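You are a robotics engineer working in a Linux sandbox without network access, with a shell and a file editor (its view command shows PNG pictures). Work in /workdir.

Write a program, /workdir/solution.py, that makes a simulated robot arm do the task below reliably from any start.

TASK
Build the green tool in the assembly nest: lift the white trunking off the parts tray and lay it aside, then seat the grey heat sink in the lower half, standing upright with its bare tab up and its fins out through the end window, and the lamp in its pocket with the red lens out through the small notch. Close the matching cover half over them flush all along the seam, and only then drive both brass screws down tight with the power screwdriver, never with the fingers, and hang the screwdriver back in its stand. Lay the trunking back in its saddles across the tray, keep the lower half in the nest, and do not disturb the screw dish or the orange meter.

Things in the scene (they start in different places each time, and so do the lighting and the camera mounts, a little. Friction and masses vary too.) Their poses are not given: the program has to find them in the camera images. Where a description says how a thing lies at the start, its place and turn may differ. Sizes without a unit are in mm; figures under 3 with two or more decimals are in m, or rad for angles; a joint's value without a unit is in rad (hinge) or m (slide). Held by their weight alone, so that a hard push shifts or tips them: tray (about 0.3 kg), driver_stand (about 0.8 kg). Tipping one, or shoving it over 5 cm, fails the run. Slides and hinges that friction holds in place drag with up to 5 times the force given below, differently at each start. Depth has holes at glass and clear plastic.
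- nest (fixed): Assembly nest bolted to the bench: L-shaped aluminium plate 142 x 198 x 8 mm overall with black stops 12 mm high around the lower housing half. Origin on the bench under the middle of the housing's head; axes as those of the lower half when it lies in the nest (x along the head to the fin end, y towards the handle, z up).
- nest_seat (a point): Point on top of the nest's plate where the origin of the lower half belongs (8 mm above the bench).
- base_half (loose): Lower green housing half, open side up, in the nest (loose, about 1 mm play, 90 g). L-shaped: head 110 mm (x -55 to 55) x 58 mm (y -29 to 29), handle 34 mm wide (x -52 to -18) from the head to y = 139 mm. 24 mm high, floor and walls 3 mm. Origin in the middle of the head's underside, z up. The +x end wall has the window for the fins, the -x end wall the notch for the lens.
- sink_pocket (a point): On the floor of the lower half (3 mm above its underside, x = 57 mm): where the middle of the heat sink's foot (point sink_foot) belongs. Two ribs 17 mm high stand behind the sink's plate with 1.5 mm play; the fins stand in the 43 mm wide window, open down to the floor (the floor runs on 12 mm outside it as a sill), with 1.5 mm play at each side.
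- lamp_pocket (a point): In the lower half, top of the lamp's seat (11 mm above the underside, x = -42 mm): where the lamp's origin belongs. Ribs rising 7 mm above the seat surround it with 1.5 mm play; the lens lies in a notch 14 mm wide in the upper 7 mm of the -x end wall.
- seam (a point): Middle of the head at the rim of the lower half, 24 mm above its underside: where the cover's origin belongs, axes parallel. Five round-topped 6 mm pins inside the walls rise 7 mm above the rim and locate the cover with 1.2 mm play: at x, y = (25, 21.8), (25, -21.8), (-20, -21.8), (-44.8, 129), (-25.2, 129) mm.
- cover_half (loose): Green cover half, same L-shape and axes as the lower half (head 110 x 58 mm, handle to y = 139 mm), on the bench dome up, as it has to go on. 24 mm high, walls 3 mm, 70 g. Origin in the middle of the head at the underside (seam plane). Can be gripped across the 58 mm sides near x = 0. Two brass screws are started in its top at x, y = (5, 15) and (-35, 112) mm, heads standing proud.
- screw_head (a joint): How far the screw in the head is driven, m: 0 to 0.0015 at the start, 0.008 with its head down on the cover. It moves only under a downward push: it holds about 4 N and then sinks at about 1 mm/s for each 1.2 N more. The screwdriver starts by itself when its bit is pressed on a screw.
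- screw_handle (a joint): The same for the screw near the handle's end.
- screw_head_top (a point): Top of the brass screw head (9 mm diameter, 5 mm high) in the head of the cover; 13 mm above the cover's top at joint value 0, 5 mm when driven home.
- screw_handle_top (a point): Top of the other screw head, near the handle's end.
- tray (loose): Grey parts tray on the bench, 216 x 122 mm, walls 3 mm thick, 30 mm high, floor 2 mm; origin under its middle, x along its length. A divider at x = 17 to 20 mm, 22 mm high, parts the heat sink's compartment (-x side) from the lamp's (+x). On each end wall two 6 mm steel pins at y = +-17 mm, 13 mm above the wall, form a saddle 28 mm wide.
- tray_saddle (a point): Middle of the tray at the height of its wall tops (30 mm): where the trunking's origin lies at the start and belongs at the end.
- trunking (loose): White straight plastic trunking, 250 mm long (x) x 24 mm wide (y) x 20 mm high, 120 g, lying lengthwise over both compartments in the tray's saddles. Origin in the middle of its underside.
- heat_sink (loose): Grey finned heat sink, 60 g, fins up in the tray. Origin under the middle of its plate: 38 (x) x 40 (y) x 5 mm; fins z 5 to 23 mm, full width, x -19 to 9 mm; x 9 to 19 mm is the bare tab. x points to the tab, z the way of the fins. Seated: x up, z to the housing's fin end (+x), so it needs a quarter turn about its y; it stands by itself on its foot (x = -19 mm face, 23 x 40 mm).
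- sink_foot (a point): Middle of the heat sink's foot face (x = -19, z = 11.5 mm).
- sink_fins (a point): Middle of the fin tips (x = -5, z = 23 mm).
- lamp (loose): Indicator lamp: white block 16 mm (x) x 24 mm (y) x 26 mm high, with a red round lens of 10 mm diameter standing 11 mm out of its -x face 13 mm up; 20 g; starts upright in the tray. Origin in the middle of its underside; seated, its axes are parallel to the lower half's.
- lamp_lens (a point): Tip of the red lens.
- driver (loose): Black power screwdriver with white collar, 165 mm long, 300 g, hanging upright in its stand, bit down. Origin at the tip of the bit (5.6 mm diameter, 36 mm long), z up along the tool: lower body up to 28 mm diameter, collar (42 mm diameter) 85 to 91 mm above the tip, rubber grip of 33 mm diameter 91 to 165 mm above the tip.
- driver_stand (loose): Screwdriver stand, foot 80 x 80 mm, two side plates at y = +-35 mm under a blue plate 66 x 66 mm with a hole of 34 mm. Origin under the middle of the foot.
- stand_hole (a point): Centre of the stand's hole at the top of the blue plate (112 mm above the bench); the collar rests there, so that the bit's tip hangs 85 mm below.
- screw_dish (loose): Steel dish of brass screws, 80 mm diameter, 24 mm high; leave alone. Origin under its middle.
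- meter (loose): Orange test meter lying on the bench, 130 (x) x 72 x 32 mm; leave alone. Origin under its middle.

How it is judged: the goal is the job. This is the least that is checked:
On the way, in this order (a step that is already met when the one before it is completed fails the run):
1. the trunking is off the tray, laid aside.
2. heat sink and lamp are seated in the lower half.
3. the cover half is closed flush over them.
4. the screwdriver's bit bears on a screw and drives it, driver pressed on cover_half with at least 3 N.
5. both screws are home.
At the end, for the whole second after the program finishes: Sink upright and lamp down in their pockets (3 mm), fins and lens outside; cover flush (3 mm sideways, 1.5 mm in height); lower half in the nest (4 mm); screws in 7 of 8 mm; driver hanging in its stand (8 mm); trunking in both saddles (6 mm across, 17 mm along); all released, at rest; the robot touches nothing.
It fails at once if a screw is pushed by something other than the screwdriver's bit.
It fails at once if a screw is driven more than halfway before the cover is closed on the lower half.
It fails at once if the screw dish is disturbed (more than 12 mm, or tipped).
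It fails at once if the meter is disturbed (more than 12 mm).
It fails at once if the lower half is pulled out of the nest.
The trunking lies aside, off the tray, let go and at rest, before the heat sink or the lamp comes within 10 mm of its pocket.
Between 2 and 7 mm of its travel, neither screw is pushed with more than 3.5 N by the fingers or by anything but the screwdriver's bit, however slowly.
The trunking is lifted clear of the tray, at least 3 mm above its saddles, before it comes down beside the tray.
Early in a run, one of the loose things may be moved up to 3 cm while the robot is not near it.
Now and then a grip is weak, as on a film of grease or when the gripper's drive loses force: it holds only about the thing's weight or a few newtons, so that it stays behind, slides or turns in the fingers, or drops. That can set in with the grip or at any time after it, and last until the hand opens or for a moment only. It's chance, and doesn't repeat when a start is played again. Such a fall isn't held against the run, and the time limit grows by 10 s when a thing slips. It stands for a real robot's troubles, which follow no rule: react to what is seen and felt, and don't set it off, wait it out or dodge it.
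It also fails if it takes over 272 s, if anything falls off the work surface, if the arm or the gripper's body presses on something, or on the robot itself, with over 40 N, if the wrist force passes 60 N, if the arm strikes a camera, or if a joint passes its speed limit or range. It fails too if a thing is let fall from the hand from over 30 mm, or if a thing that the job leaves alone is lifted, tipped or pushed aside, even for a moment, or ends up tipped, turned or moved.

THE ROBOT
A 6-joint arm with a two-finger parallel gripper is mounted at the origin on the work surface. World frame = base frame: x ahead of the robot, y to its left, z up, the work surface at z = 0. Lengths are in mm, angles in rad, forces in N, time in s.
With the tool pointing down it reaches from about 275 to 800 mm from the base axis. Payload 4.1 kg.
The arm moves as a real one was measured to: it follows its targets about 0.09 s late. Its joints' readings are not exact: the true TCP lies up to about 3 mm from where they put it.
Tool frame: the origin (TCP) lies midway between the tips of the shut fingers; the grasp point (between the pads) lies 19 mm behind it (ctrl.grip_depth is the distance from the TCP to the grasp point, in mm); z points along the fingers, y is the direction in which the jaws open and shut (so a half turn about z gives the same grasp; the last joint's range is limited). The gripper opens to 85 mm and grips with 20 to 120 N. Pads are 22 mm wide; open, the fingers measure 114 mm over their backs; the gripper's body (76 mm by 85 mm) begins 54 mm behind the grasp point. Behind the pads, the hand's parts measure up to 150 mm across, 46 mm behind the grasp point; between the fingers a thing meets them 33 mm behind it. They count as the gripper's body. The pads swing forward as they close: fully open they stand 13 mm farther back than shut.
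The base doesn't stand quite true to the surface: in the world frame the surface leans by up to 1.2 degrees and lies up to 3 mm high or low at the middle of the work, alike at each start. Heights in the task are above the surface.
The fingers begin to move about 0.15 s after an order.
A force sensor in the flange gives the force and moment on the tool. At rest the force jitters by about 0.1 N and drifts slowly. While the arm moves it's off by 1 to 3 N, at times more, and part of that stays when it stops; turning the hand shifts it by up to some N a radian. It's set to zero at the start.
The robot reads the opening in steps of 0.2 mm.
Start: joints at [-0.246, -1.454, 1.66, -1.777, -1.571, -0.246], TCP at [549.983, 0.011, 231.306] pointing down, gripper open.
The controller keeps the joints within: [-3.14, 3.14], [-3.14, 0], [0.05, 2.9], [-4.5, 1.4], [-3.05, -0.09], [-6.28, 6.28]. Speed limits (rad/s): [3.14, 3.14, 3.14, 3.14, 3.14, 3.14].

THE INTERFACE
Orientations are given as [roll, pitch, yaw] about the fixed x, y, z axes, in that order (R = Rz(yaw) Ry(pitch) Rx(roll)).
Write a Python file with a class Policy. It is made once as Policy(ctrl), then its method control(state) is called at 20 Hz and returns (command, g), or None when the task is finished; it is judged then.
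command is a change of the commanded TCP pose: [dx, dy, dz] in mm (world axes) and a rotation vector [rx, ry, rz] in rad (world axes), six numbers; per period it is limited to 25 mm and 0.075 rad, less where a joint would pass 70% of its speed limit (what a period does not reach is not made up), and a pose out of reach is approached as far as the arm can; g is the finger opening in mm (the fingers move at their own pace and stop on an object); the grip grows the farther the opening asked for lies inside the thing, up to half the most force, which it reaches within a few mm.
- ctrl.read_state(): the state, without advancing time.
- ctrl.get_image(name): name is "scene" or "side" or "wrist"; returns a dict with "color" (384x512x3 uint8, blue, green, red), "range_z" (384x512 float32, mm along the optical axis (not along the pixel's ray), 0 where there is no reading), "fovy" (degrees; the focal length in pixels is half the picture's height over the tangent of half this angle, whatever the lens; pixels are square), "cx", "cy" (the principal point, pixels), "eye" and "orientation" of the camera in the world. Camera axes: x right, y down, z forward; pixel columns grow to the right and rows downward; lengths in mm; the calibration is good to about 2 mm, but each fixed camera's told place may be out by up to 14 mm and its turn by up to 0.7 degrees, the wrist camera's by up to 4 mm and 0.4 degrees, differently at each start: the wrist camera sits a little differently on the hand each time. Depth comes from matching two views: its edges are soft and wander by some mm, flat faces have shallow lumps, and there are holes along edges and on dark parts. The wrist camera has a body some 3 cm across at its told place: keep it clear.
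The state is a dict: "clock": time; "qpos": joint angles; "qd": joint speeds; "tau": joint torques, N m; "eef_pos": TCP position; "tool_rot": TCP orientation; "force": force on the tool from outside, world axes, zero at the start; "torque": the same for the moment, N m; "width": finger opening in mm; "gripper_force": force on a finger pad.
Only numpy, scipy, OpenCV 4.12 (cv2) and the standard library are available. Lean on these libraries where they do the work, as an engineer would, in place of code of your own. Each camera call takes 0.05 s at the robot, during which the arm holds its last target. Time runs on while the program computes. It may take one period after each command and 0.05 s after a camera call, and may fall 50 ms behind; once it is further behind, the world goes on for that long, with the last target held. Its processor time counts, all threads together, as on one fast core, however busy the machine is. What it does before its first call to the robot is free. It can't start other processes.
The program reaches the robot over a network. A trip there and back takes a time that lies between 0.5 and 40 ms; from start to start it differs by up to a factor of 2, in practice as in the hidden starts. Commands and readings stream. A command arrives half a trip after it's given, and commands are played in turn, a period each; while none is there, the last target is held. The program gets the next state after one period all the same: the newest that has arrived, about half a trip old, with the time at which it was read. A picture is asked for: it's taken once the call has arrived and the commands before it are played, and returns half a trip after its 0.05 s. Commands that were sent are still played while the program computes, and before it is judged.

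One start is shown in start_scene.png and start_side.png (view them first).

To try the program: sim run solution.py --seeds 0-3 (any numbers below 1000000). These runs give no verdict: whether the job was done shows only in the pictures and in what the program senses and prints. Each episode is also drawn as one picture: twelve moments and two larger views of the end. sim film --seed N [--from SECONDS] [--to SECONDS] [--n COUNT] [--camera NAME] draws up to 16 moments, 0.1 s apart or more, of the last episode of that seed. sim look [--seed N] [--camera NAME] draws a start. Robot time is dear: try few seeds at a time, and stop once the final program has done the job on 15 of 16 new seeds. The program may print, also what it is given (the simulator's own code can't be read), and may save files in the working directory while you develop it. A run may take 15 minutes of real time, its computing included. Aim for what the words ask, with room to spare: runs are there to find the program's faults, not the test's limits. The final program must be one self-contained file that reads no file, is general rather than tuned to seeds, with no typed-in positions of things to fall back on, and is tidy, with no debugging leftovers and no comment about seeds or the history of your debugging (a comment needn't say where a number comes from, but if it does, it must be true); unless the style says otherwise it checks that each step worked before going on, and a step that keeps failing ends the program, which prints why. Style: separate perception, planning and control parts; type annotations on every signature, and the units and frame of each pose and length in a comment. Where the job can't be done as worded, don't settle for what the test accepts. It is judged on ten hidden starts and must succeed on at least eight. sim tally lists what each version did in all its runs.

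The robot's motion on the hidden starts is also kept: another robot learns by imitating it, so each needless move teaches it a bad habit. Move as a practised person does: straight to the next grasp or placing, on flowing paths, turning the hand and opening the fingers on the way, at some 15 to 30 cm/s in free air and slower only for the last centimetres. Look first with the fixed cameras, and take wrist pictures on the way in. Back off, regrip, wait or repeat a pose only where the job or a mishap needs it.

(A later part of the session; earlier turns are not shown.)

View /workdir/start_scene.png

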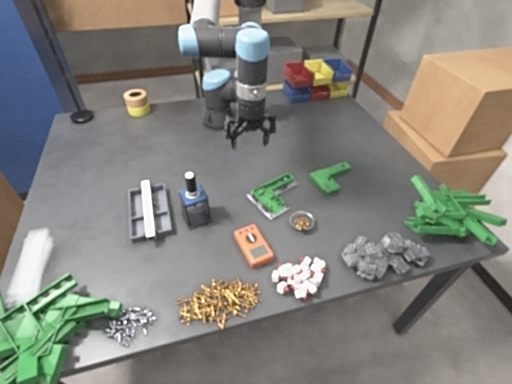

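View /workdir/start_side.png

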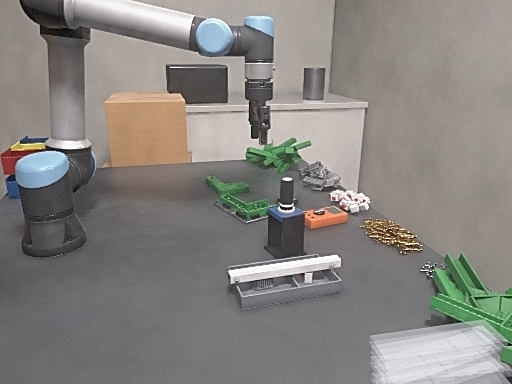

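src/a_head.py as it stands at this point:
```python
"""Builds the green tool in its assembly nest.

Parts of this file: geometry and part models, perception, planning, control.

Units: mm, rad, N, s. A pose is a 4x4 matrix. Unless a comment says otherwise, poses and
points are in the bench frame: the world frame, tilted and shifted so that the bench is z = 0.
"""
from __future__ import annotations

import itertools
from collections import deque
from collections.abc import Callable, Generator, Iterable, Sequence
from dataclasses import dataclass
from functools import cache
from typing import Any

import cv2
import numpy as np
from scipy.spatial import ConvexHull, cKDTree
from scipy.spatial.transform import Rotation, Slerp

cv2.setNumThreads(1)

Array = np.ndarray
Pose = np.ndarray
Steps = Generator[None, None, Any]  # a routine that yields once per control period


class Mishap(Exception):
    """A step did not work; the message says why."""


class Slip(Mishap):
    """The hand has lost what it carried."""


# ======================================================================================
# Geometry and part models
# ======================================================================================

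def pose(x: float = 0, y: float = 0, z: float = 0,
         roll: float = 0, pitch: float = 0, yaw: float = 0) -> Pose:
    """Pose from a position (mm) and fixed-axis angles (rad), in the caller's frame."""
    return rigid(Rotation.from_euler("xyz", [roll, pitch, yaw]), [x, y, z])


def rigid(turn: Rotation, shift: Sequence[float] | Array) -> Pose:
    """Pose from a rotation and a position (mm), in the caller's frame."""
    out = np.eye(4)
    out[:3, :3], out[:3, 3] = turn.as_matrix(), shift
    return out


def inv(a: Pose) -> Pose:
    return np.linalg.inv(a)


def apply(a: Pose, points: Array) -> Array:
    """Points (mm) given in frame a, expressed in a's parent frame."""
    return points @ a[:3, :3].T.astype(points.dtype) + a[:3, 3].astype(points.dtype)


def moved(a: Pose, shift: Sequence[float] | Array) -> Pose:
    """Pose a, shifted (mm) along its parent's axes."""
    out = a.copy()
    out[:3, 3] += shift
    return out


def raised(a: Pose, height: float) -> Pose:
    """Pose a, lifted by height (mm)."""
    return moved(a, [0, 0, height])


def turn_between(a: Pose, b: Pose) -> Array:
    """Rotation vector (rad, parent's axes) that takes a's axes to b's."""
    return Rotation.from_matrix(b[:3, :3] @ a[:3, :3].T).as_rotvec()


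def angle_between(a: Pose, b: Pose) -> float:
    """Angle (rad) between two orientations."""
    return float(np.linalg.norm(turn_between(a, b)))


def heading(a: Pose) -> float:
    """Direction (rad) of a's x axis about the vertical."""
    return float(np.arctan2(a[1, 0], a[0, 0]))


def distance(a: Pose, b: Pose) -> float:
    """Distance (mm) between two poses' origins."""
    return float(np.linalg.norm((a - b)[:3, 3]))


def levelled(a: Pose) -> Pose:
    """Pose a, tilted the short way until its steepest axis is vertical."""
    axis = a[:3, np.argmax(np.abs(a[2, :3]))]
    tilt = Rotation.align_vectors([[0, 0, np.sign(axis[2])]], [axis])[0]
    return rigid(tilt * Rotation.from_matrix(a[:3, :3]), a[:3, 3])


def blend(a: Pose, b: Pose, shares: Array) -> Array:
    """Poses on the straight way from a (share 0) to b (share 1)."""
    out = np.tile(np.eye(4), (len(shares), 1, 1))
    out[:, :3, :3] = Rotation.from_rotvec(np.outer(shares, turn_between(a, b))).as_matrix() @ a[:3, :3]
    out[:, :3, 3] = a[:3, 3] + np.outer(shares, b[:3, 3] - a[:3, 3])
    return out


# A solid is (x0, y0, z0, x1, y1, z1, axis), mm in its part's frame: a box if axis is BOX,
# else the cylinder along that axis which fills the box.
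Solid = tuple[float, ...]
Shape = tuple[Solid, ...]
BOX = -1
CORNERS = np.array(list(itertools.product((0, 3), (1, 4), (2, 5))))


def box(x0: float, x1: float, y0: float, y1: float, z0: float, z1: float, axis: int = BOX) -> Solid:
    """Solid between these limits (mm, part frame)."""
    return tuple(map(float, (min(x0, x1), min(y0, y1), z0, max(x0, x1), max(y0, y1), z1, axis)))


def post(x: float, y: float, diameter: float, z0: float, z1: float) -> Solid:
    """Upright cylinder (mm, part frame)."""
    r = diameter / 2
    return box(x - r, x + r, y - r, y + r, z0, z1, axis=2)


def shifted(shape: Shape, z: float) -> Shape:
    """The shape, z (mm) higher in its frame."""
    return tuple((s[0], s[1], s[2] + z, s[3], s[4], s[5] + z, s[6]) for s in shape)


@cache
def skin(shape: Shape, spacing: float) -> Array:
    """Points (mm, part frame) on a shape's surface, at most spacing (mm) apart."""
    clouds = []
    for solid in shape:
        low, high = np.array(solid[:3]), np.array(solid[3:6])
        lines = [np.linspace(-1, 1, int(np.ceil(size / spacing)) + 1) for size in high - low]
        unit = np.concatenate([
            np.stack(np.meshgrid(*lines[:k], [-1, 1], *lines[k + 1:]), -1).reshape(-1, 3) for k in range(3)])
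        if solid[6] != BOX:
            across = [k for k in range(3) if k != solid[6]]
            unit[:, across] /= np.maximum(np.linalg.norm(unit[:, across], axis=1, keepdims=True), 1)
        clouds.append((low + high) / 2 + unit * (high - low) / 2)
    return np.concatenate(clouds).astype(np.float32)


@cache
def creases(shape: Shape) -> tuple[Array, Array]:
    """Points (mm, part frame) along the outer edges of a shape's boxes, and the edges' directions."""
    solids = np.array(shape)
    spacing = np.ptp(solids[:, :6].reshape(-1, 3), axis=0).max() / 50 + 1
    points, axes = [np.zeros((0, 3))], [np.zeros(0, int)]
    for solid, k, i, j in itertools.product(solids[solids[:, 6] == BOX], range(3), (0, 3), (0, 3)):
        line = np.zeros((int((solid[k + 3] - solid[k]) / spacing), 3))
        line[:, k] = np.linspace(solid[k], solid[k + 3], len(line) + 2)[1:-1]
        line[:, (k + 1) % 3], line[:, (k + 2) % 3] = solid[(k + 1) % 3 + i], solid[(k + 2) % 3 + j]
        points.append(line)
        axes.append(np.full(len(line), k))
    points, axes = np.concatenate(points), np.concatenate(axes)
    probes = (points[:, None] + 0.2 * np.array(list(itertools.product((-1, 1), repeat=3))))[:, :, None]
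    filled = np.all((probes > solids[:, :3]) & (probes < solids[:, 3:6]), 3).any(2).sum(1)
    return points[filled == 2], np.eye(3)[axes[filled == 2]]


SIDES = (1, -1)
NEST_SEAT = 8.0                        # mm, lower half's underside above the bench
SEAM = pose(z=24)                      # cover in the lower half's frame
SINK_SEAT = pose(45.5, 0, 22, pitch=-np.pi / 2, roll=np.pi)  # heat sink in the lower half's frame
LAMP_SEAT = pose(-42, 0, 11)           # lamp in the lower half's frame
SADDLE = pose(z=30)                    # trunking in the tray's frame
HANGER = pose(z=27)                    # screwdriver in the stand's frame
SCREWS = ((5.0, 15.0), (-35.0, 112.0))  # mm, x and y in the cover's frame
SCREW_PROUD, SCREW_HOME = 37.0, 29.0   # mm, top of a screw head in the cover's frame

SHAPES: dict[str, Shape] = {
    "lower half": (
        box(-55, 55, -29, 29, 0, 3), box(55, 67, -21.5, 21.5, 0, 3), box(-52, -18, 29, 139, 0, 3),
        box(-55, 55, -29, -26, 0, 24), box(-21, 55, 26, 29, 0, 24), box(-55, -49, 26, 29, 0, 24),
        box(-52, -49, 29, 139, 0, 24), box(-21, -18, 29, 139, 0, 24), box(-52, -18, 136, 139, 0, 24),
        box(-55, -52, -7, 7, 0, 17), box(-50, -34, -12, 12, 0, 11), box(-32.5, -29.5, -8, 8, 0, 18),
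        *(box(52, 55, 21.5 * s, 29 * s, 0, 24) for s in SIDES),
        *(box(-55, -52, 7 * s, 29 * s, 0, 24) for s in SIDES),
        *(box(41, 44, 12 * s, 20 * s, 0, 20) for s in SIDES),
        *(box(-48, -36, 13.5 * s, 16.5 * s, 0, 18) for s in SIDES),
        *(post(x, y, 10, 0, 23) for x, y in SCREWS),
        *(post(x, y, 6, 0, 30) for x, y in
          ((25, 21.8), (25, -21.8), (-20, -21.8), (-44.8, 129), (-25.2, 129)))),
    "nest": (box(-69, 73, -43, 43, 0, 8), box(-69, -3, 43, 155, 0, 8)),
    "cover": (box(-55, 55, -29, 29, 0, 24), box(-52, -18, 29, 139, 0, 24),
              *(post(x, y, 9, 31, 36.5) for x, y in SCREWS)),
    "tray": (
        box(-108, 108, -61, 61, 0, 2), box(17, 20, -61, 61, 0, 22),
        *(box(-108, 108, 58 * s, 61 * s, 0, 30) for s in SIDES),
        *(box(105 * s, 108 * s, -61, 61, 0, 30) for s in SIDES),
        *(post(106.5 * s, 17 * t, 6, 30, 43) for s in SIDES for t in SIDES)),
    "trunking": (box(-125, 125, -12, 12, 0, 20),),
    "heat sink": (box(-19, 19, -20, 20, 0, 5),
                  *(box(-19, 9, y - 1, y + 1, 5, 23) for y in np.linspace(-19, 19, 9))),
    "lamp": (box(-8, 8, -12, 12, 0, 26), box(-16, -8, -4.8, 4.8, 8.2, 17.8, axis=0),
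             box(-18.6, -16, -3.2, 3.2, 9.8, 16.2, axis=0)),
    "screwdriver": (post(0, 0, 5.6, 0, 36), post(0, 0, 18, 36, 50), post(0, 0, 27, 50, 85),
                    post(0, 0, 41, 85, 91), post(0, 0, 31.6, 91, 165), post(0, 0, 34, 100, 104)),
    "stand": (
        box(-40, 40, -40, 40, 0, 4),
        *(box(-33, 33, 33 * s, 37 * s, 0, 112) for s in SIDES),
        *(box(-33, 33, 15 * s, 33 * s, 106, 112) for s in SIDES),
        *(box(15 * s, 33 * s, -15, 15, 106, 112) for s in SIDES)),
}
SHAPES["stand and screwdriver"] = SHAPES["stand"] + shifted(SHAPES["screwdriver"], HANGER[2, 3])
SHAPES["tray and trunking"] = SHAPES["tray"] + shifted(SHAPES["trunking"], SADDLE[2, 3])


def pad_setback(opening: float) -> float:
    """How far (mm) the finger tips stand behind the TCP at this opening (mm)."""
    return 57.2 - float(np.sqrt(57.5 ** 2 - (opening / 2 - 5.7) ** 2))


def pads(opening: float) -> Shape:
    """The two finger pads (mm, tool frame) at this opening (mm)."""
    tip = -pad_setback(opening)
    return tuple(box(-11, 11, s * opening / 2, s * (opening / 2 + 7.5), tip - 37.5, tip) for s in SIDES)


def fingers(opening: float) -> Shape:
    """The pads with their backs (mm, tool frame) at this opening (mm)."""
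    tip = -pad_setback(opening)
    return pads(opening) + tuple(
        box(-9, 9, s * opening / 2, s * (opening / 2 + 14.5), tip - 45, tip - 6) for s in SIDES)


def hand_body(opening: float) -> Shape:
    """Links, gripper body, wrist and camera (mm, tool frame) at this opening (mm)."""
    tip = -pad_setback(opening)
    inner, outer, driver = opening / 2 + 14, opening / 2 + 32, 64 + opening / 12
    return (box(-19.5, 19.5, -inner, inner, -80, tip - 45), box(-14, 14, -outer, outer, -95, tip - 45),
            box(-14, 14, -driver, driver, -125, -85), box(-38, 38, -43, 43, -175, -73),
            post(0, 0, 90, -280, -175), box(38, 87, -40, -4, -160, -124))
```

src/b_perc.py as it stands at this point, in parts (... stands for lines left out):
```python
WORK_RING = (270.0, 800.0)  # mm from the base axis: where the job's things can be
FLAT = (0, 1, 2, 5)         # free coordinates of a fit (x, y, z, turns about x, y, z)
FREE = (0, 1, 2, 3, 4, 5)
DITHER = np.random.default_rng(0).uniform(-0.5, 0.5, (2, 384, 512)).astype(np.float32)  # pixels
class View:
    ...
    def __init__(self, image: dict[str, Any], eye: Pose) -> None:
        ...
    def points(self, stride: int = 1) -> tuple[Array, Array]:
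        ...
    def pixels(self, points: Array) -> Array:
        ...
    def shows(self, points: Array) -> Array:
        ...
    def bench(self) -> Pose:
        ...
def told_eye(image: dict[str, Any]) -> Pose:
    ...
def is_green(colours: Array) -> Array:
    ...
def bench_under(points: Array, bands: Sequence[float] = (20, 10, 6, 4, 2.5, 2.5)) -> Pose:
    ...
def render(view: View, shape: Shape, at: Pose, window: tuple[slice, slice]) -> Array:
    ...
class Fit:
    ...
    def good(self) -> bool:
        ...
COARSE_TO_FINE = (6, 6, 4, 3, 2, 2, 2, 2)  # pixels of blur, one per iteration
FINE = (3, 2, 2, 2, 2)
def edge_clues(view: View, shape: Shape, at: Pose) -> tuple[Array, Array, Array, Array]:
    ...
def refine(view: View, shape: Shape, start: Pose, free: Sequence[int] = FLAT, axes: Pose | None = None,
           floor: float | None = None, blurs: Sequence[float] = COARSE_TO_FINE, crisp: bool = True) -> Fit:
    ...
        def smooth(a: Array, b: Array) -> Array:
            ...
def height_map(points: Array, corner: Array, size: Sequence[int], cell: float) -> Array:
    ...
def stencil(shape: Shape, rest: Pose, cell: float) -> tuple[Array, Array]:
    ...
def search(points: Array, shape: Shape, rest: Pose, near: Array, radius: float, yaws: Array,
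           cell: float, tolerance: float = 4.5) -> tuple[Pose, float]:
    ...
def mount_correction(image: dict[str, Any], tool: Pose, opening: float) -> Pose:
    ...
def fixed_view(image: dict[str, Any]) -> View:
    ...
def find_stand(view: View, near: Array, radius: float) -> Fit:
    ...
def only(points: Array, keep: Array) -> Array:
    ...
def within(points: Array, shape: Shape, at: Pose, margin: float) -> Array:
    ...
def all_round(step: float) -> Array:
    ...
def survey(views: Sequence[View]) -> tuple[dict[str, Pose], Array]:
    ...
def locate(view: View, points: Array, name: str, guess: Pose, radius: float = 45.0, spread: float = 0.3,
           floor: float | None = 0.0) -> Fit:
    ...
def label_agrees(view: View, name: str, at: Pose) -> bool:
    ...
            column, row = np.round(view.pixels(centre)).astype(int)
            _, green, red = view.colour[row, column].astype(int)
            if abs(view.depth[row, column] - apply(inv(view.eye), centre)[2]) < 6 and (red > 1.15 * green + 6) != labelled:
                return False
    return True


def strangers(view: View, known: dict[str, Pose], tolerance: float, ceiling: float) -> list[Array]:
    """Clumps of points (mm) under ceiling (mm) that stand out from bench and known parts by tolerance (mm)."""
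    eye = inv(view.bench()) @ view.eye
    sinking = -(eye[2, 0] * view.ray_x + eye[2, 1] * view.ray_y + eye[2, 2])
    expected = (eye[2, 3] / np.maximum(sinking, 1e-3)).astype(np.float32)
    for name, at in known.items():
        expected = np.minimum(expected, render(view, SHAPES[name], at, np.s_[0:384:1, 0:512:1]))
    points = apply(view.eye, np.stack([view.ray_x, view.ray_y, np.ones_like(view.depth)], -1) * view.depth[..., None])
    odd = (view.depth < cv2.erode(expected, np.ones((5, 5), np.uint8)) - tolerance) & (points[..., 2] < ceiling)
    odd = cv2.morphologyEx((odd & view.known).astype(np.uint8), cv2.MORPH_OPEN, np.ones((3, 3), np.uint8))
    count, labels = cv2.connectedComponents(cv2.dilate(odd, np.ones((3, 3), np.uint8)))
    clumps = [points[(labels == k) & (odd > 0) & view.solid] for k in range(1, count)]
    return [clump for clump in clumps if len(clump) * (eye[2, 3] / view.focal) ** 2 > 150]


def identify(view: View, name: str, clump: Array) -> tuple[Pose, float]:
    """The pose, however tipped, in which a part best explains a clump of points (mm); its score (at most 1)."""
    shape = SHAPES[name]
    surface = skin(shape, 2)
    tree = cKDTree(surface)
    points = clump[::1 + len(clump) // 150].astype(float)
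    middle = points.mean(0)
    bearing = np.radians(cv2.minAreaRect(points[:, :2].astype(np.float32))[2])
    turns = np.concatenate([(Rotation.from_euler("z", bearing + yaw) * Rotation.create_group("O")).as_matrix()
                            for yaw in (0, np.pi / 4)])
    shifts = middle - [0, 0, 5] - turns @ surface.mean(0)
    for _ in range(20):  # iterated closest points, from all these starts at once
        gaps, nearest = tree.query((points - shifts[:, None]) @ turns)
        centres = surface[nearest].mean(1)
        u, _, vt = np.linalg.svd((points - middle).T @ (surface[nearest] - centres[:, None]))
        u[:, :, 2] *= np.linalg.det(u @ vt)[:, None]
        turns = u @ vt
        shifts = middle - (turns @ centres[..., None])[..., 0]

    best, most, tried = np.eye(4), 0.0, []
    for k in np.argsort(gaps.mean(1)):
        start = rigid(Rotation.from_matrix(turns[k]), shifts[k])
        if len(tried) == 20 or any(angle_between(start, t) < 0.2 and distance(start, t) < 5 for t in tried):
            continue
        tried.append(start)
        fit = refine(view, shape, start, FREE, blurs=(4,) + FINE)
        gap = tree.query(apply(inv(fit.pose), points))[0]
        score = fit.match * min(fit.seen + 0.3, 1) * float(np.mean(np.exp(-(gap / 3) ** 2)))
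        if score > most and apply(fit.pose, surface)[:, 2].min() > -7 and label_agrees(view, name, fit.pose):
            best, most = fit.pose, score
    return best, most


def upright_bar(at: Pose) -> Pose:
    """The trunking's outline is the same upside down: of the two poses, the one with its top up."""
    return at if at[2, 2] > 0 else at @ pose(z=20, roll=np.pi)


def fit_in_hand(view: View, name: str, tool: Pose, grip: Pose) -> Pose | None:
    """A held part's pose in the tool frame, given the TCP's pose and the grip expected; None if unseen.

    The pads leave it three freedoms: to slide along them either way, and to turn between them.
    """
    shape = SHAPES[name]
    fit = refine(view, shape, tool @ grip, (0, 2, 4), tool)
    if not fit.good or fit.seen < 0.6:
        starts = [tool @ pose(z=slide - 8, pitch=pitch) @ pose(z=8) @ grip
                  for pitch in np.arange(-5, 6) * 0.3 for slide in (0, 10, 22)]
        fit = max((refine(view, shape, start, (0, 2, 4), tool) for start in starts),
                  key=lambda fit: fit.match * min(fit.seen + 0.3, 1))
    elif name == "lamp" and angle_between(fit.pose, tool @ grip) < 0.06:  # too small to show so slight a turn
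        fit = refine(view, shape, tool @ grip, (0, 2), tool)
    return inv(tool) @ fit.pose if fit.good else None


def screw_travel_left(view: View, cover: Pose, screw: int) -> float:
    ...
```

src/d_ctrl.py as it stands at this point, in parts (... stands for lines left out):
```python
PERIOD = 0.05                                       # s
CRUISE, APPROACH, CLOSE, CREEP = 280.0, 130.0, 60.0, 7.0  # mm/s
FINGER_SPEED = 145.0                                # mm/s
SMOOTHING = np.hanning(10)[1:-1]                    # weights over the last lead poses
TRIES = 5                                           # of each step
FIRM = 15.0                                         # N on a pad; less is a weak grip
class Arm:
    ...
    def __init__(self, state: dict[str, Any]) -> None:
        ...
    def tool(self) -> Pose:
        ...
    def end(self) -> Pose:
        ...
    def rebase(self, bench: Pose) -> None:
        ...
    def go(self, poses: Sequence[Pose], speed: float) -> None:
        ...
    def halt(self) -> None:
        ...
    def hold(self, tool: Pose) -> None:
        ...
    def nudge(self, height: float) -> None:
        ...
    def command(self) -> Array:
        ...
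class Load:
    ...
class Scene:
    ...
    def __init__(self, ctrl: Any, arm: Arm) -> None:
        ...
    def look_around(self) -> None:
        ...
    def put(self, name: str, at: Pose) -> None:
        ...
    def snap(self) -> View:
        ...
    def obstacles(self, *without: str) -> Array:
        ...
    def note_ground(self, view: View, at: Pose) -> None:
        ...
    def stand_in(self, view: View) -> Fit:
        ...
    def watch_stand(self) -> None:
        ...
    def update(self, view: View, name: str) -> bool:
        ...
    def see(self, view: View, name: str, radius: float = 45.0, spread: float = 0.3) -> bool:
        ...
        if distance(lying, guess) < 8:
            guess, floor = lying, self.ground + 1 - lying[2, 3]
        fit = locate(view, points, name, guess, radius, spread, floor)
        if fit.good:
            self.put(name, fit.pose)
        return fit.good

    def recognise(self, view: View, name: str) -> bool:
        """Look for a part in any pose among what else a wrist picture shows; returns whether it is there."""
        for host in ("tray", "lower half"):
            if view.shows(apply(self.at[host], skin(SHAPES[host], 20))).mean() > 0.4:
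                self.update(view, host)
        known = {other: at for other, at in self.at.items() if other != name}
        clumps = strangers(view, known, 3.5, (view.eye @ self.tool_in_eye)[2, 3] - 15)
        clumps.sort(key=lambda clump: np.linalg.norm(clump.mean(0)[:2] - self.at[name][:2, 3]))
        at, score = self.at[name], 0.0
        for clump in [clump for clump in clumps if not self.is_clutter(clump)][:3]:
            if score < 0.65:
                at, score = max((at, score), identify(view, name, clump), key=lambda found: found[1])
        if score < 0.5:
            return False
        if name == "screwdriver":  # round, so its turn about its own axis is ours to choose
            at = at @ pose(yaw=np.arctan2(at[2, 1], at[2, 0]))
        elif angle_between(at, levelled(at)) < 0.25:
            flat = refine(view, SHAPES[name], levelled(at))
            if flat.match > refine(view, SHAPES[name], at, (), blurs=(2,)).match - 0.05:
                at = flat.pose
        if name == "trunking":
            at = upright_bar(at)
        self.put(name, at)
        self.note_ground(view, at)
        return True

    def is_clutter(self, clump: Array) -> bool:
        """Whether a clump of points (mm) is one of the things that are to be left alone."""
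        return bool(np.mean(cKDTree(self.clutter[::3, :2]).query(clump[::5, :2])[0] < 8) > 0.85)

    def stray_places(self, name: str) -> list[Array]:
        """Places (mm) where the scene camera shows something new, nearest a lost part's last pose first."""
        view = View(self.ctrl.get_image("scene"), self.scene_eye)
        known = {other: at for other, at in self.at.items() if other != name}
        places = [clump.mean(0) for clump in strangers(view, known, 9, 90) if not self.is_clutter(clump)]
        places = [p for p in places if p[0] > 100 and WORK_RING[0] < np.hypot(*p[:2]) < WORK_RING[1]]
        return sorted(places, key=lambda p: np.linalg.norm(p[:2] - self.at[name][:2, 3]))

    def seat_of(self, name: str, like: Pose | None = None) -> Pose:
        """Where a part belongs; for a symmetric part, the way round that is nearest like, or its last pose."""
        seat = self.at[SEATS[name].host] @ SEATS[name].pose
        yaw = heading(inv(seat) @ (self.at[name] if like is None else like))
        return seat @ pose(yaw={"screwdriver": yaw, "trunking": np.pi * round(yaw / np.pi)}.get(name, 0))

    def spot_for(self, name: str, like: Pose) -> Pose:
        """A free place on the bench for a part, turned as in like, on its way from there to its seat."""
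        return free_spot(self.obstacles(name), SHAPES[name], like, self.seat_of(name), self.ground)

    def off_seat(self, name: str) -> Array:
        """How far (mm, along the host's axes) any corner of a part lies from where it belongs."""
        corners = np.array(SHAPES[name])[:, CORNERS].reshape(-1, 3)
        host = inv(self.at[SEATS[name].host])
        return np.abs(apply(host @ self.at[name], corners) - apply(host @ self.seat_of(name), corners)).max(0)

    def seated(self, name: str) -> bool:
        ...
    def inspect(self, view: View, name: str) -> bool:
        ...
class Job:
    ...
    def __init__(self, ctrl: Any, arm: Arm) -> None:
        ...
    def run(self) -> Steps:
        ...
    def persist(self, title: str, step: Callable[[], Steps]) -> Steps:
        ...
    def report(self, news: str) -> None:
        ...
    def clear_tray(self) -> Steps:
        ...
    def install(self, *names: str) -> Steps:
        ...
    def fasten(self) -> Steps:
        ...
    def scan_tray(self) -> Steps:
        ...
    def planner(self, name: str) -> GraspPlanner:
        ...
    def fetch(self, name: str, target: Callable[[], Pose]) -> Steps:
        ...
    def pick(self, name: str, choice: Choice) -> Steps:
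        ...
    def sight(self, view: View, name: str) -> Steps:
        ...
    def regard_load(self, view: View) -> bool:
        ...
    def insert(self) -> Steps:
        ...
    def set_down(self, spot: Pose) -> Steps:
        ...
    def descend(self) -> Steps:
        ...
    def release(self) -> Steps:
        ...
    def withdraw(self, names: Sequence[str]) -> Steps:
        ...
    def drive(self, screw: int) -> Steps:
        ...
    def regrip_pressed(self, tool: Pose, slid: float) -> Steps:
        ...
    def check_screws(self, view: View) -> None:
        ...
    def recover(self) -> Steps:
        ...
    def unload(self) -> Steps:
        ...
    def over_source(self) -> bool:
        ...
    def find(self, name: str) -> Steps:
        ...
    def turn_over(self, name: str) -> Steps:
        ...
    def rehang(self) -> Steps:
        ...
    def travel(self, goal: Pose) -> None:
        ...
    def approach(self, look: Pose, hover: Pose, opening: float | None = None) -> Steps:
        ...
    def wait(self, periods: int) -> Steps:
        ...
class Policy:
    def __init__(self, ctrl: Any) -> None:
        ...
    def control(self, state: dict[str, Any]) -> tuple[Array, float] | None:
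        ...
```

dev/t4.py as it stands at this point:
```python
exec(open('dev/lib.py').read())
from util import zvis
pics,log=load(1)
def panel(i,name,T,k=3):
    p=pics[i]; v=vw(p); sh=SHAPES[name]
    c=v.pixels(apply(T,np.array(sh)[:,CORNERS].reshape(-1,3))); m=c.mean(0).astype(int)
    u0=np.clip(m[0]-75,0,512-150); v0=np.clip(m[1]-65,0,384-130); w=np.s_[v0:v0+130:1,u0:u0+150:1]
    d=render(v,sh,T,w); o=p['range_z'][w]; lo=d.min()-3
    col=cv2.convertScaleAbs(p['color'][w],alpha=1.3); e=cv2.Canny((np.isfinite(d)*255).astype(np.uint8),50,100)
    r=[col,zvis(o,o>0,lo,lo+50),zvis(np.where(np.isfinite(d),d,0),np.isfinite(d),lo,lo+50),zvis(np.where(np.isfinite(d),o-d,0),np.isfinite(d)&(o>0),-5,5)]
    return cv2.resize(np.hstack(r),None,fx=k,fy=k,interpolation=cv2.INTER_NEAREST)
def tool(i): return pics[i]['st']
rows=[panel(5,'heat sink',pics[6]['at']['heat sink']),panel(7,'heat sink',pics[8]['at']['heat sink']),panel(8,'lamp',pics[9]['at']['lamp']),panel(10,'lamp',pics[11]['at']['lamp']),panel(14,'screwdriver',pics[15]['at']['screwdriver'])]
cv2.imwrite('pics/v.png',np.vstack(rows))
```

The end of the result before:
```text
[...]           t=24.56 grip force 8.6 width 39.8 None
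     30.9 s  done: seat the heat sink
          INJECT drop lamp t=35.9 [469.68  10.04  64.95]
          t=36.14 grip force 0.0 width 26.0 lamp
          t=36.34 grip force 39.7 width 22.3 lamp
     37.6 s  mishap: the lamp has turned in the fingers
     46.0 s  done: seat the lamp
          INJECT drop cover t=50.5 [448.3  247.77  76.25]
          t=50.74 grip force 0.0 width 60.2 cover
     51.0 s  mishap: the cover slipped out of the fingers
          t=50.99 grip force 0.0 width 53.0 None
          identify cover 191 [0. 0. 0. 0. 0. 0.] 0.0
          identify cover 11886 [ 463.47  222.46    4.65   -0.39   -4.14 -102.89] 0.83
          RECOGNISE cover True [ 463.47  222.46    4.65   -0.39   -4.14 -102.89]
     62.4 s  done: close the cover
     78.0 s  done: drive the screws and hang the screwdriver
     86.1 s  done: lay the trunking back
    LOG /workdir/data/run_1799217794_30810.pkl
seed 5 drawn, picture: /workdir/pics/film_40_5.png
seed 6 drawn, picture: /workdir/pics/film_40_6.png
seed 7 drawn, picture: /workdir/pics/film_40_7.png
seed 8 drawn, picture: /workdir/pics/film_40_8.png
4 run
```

```bash
cd /workdir && rm -f data/run_*.pkl && cat > /tmp/e1.py <<'E'
exec(open('dev/ed.py').read())
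a=F('a_head.py')
a.r('''    "nest": (box(-69, 73, -43, 43, 0, 8), box(-69, -3, 43, 155, 0, 8)),
''','''    "nest": (
        box(-69, 73, -43, 43, 0, 8), box(-69, -3, 43, 155, 0, 8), box(-64, -56, -20, 20, 8, 20),
        box(-45, -15, -38, -30, 8, 20), box(15, 45, -38, -30, 8, 20), box(10, 45, 30, 38, 8, 20),
        box(-61, -53, 75, 105, 8, 20), box(-17, -9, 75, 105, 8, 20), box(-46, -24, 140, 148, 8, 20)),
''')
b=F('b_perc.py')
b.between('def strangers(','def identify(','''def strangers(view: View, known: dict[str, Pose], tolerance: float, ceiling: float) -> Array:
    """Points (mm) under ceiling (mm) that stand out from the bench and the known parts by tolerance (mm)."""
    eye = inv(view.bench()) @ view.eye
    sinking = -(eye[2, 0] * view.ray_x + eye[2, 1] * view.ray_y + eye[2, 2])
    expected = (eye[2, 3] / np.maximum(sinking, 1e-3)).astype(np.float32)
    for name, at in known.items():
        expected = np.minimum(expected, render(view, SHAPES[name], at, np.s_[0:384:1, 0:512:1]))
    points = apply(view.eye, np.stack([view.ray_x, view.ray_y, np.ones_like(view.depth)], -1) * view.depth[..., None])
    odd = (view.depth < cv2.erode(expected, np.ones((5, 5), np.uint8)) - tolerance) & (points[..., 2] < ceiling)
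    odd = cv2.morphologyEx((odd & view.known).astype(np.uint8), cv2.MORPH_OPEN, np.ones((3, 3), np.uint8))
    return points[(odd > 0) & view.solid & (np.hypot(points[..., 0], points[..., 1]) < WORK_RING[1] + 100)]


def clumps(points: Array, cell: float, least_area: float) -> list[Array]:
    """The points (mm) in groups that touch on a grid (cell in mm) and cover least_area (mm^2) seen from above."""
    if len(points) == 0:
        return []
    index = tuple(((points[:, :2] - points[:, :2].min(0)) / cell).astype(int).T)
    filled = np.zeros([k.max() + 1 for k in index], np.uint8)
    filled[index] = 1
    count, labels, stats, _ = cv2.connectedComponentsWithStats(filled)
    return [points[labels[index] == k] for k in range(1, count) if stats[k, cv2.CC_STAT_AREA] * cell ** 2 > least_area]


''')
d=F('d_ctrl.py')
d.between('    def recognise(','    def seat_of(','''    def recognise(self, view: View, name: str) -> bool:
        """Look for a part in any pose among what else a wrist picture shows; returns whether it is there."""
        for other in ("tray", "lower half", "stand"):
            if view.shows(apply(self.at[other], skin(SHAPES[other], 20))).mean() > 0.4:
                self.update(view, other)
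        odd = strangers(view, self.others(name), 3.5, (view.eye @ self.tool_in_eye)[2, 3] - 15)
        at, score = self.at[name], 0.0
        for clump in self.candidates(odd, name, 2.5)[:3]:
            if score < 0.65:
                at, score = max((at, score), identify(view, name, clump), key=lambda found: found[1])
        if score < 0.5:
            return False
        if name == "screwdriver":  # round, so its turn about its own axis is ours to choose
            at = at @ pose(yaw=np.arctan2(at[2, 1], at[2, 0]))
        elif angle_between(at, levelled(at)) < 0.25:
            flat = refine(view, SHAPES[name], levelled(at))
            if flat.match > refine(view, SHAPES[name], at, (), blurs=(2,)).match - 0.05:
                at = flat.pose
        if name == "trunking":
            at = lid_by_grooves(view, at)
        self.put(name, at)
        self.note_ground(view, at)

        # The hand may now have to reach in beside other things, which this picture shows more exactly.
        self.clutter = self.clutter[~within(self.clutter, SHAPES[name], at, 3)]
        self.clutter = np.r_[self.clutter, odd[self.by_clutter(odd, 12) & ~within(odd, SHAPES[name], at, 5)][::3]]
        return True

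    def others(self, name: str) -> dict[str, Pose]:
        """The poses of all parts but one."""
        return {other: at for other, at in self.at.items() if other != name}

    def by_clutter(self, points: Array, margin: float) -> Array:
        """Which points (mm) lie within margin (mm) of the things to be left alone, seen from above."""
        return cKDTree(self.clutter[:, :2]).query(points[:, :2], distance_upper_bound=margin)[0] < margin

    def candidates(self, points: Array, name: str, cell: float) -> list[Array]:
        """The clumps among points (mm; grid cell in mm) that could be a lost part, nearest its last pose first."""
        sizes = np.sort(np.ptp(skin(SHAPES[name], 20), axis=0))  # mm
        found = clumps(points[~self.by_clutter(points, 5)], cell, 0.3 * sizes[0] * sizes[1])
        return sorted(found, key=lambda clump: np.linalg.norm(clump.mean(0)[:2] - self.at[name][:2, 3]))

    def stray_places(self, name: str) -> list[Array]:
        """Places (mm) where the scene camera shows something new, nearest a lost part's last pose first."""
        odd = strangers(View(self.ctrl.get_image("scene"), self.scene_eye), self.others(name), 9, 90)
        places = [clump.mean(0) for clump in self.candidates(odd, name, 5.0)]
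        return [p for p in places if p[0] > 100 and WORK_RING[0] < np.hypot(*p[:2]) < WORK_RING[1]]

''')
E
python3 /tmp/e1.py; cat > /tmp/t.py <<'E'
exec(open('dev/lib.py').read())
pics,log=load(5)
for i,p in enumerate(pics): print(i,p['cam'],round(p['t'],1),p['load'] and p['load'][0])
sheet(5,sel=[5,6,10,12],cols=2)
E
python3 /tmp/t.py
```

View /workdir/pics/v.png

```text
0 wrist 0.0 None
1 scene 0.0 None
2 side 0.0 None
3 wrist 2.0 None
4 scene 3.9 None
5 wrist 5.0 trunking
6 wrist 6.8 None
7 wrist 7.9 None
8 wrist 10.0 None
9 scene 11.2 None
10 wrist 14.0 heat sink
11 wrist 15.6 None
12 scene 15.6 None
13 wrist 17.5 None
14 wrist 21.1 None
15 wrist 23.7 None
16 scene 23.7 None
17 wrist 25.7 None
18 wrist 29.8 None
19 wrist 33.3 None
20 scene 33.3 None
21 wrist 35.3 None
22 wrist 39.4 None
23 wrist 42.7 None
24 scene 42.7 None
25 wrist 44.5 None
```

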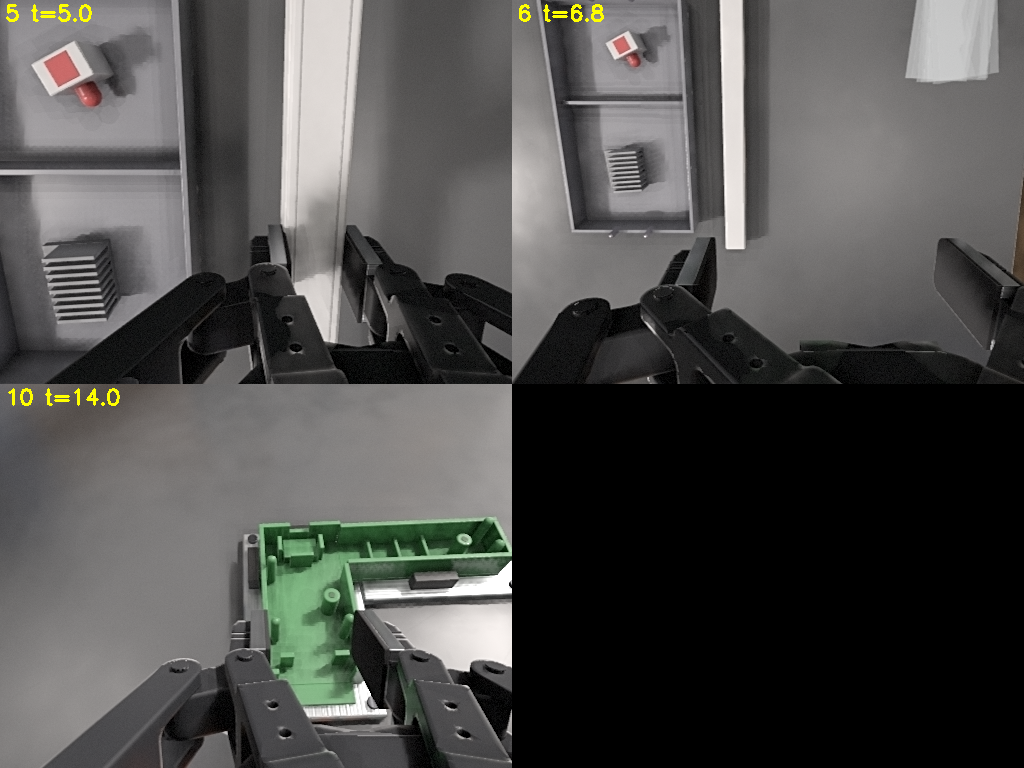

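```bash
cd /workdir && cat > /tmp/e2.py <<'E'
exec(open('dev/ed.py').read())
b=F('b_perc.py')
b.between('def upright_bar(','def fit_in_hand(','''def groove_contrast(view: View, bar: Pose) -> float:
    """How much darker (grey levels) than beside them the lines of the lid's two grooves are; nan if hidden."""
    x, y = np.meshgrid(np.arange(-115, 116, 2.5), np.arange(-10.5, 10.6, 0.5))  # mm, trunking frame
    points = apply(bar, np.stack([x, y, np.full_like(x, 20)], -1))
    pixels = view.pixels(points).astype(np.float32)
    depth = cv2.remap(view.depth, pixels, None, cv2.INTER_NEAREST)
    shown = (view.shows(points) & (np.abs(depth - apply(inv(view.eye), points)[..., 2]) < 8))[10:-10].all(0)
    sight = view.eye[:3, 3] - bar[:3, 3]
    if shown.sum() < 20 or bar[:3, 2] @ sight < 0.25 * np.linalg.norm(sight):
        return np.nan
    grey = cv2.remap(view.colour.mean(2).astype(np.float32), pixels, None, cv2.INTER_LINEAR)
    profile = np.median(grey[:, shown] - grey[21, shown], axis=1).astype(np.float32)[None]
    return float(cv2.morphologyEx(profile, cv2.MORPH_BLACKHAT, np.ones((1, 7), np.uint8))[0, 3:-3].max())


def lid_by_grooves(view: View, at: Pose) -> Pose:
    """The trunking's outline is the same upside down: of the two poses, the one that its grooves tell."""
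    facing, other = at, at @ pose(z=20, roll=np.pi)
    if facing[:3, 2] @ (view.eye - at)[:3, 3] < 0:
        facing, other = other, facing
    return other if groove_contrast(view, facing) < 2.5 else facing


''')
E
python3 /tmp/e2.py; cat > /tmp/t.py <<'E'
exec(open('dev/lib.py').read())
tiles=[]
for s in (0,3,4,5,7,8,9,11,16,17):
    pics,log=load(s)
    for i,p in enumerate(pics):
        if p['cam']!='wrist' or 'trunking' not in p['at'] or p['load']: continue
        v=vw(p); at=p['at']['trunking']
        if i+1<len(pics): at=pics[i+1]['at']['trunking']
        if v.shows(apply(at,skin(SHAPES['trunking'],20))).mean()<0.4: continue
        f=refine(v,SHAPES['trunking'],at,FREE)
        if not f.good: continue
        c=[groove_contrast(v,f.pose@pose(z=10,roll=r)@pose(z=-10 if k%2==0 else -8)) for k,r in enumerate((0,np.pi/2,np.pi,-np.pi/2))]
        print(s,i,'t %.1f'%p['t'],'eye z %.0f'%v.eye[2,3],'qd %.2f'%np.abs(p['st']['qd']).max(),show(f.pose)[3:],np.round(c,1))
E
python3 /tmp/t.py
```

```text
0 3 t 2.0 eye z 298 qd 0.26 [-1.17 -0.07 -8.24] [22.1  nan  nan  nan]
0 5 t 6.7 eye z 253 qd 0.37 [-1.29 -0.08 -8.1 ] [27.5  nan  nan  0.3]
0 6 t 8.7 eye z 227 qd 1.03 [-1.91 -0.22 -8.29] [25.1  nan  nan  1.6]
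0 23 t 53.6 eye z 270 qd 0.28 [-1.33 -0.09 -8.21] [22.1  nan  nan  nan]
0 25 t 59.1 eye z 229 qd 0.31 [-0.68 -0.04 -8.29] [32.6  nan  nan  nan]
3 3 t 1.6 eye z 298 qd 0.34 [   1.21   -0.02 -179.41] [22.7  nan  nan  nan]
3 5 t 6.3 eye z 251 qd 0.40 [   1.51   -0.06 -179.37] [26.2  0.3  nan  nan]
3 6 t 8.2 eye z 223 qd 1.06 [   1.91   -0.03 -179.61] [22.1  4.2  nan  nan]
3 9 t 15.2 eye z 119 qd 0.25 [   0.29   -2.85 -176.88] [nan nan nan nan]
3 23 t 48.8 eye z 271 qd 0.33 [   1.77    0.   -179.37] [22.1  nan  nan  nan]
3 25 t 54.2 eye z 226 qd 0.34 [   0.75   -0.03 -179.38] [33.7  nan  nan  nan]
4 3 t 2.1 eye z 301 qd 0.28 [   0.11   -0.05 -179.99] [22.9  nan  nan  nan]
4 5 t 7.0 eye z 261 qd 0.33 [  -0.15   -0.08 -179.98] [25.8  nan  nan  0. ]
4 10 t 17.8 eye z 230 qd 0.61 [   0.22   -0.04 -179.93] [27.2  nan  nan 10.7]
4 24 t 56.2 eye z 270 qd 0.26 [ -0.03   0.17 179.96] [24.1  nan  nan  nan]
4 26 t 61.6 eye z 231 qd 0.29 [  -0.47    0.19 -179.99] [25.9  nan  nan  nan]
5 3 t 2.0 eye z 328 qd 0.29 [  0.81   0.02 175.79] [16.5  nan  nan  nan]
5 6 t 6.8 eye z 374 qd 0.04 [ 91.3    0.05 175.55] [nan nan nan 0.2]
5 7 t 7.9 eye z 282 qd 0.48 [ 91.21   0.08 175.57] [nan nan nan 0.2]
5 8 t 10.0 eye z 144 qd 0.79 [ 91.25  -0.21 175.33] [nan nan nan 0.3]
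7 3 t 2.1 eye z 325 qd 0.32 [ -0.52  -0.09 176.5 ] [23.9  nan  nan  nan]
7 6 t 7.2 eye z 371 qd 0.04 [  0.48  -0.13 177.81] [17.4  nan  nan  nan]
7 7 t 8.3 eye z 278 qd 0.50 [  0.19  -0.1  177.78] [25.5  nan  nan  3.2]
8 3 t 1.9 eye z 327 qd 0.34 [ 0.06 -0.01 -3.47] [13.8  nan  nan  nan]
8 6 t 6.4 eye z 371 qd 0.06 [  0.81   0.04 178.67] [15.4  nan  nan  nan]
8 7 t 7.5 eye z 281 qd 0.50 [ -0.15  -0.05 178.85] [15.2  nan  nan  nan]
8 8 t 9.4 eye z 140 qd 0.81 [ -0.26  -0.1  178.73] [41.8  4.7  nan  nan]
8 10 t 13.7 eye z 292 qd 0.09 [ -0.04   0.16 178.65] [29.8  0.   nan  nan]
8 11 t 15.5 eye z 219 qd 0.42 [ -1.23   0.07 178.6 ] [28.9  1.7  nan  nan]
8 14 t 21.9 eye z 224 qd 1.13 [  0.37   0.16 178.77] [33.   2.1  nan  nan]
8 16 t 25.3 eye z 217 qd 0.43 [ -0.63   0.27 178.82] [32.   3.8  nan  nan]
8 20 t 32.4 eye z 230 qd 0.42 [ -1.2    0.13 178.68] [10.8  nan  nan  0.1]
8 41 t 80.2 eye z 297 qd 0.31 [ -1.39   0.18 178.66] [17.7  nan  nan  nan]
8 43 t 86.0 eye z 302 qd 0.04 [ -0.31   0.15 176.38] [20.4  nan  nan  nan]
9 3 t 1.7 eye z 303 qd 0.33 [-0.8   0.03 -5.45] [0.3 nan nan nan]
9 4 t 6.3 eye z 251 qd 0.32 [-1.74  0.01 -7.04] [18.9  nan  nan  0.1]
9 5 t 8.5 eye z 246 qd 0.59 [ 2.    2.43 -6.85] [nan nan nan 0.2]
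9 8 t 18.0 eye z 236 qd 0.66 [-7.97  0.14 -8.59] [nan nan nan 0.6]
9 23 t 42.7 eye z 387 qd 0.30 [-46.66   0.32  -7.42] [nan nan nan nan]
9 29 t 59.8 eye z 269 qd 0.24 [-1.63  0.01 -7.21] [11.2  nan  nan  nan]
9 31 t 65.1 eye z 225 qd 0.31 [-0.33  0.01 -7.05] [24.9  nan  nan  nan]
11 3 t 2.1 eye z 300 qd 0.33 [  -0.11   -0.11 -179.65] [ 2. nan nan nan]
11 5 t 6.9 eye z 258 qd 0.41 [  -2.03   -0.08 -179.6 ] [3.8 nan nan 0. ]
11 28 t 62.3 eye z 272 qd 0.29 [  -0.01   -0.13 -179.66] [1.6 nan nan nan]
11 29 t 66.5 eye z 248 qd 0.38 [   0.81   -0.09 -179.8 ] [23.1  nan  nan  nan]
11 31 t 71.9 eye z 230 qd 0.31 [   0.16   -0.08 -179.48] [26.7  nan  nan  nan]
16 3 t 2.3 eye z 296 qd 0.33 [   0.02   -0.11 -176.27] [19.1  nan  nan  nan]
16 5 t 7.0 eye z 255 qd 0.37 [  -0.43   -0.1  -176.15] [21.3  nan  nan  0. ]
16 31 t 63.8 eye z 265 qd 0.30 [  -1.71    0.13 -176.28] [20.1  nan  nan  nan]
16 33 t 69.1 eye z 224 qd 0.31 [  -0.74    0.16 -176.34] [28.1  nan  nan  nan]
17 3 t 1.8 eye z 297 qd 0.32 [   0.07   -0.03 -177.82] [16.7  nan  nan  nan]
17 5 t 5.4 eye z 369 qd 0.05 [-1.44 -0.01  2.16] [13.3  nan  nan  nan]
17 6 t 6.5 eye z 304 qd 0.41 [-0.27  0.02  2.16] [14.5  nan  nan  nan]
17 8 t 11.2 eye z 255 qd 0.34 [-0.56  0.    2.22] [29.9  0.6  nan  nan]
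17 14 t 26.6 eye z 227 qd 0.54 [-1.03  0.04  2.36] [34.2  5.8  nan  nan]
17 28 t 58.2 eye z 269 qd 0.39 [0.24 0.07 2.2 ] [16.7  nan  nan  nan]
17 30 t 63.4 eye z 224 qd 0.31 [-0.29  0.06  2.12] [23.6  nan  nan  nan]
```

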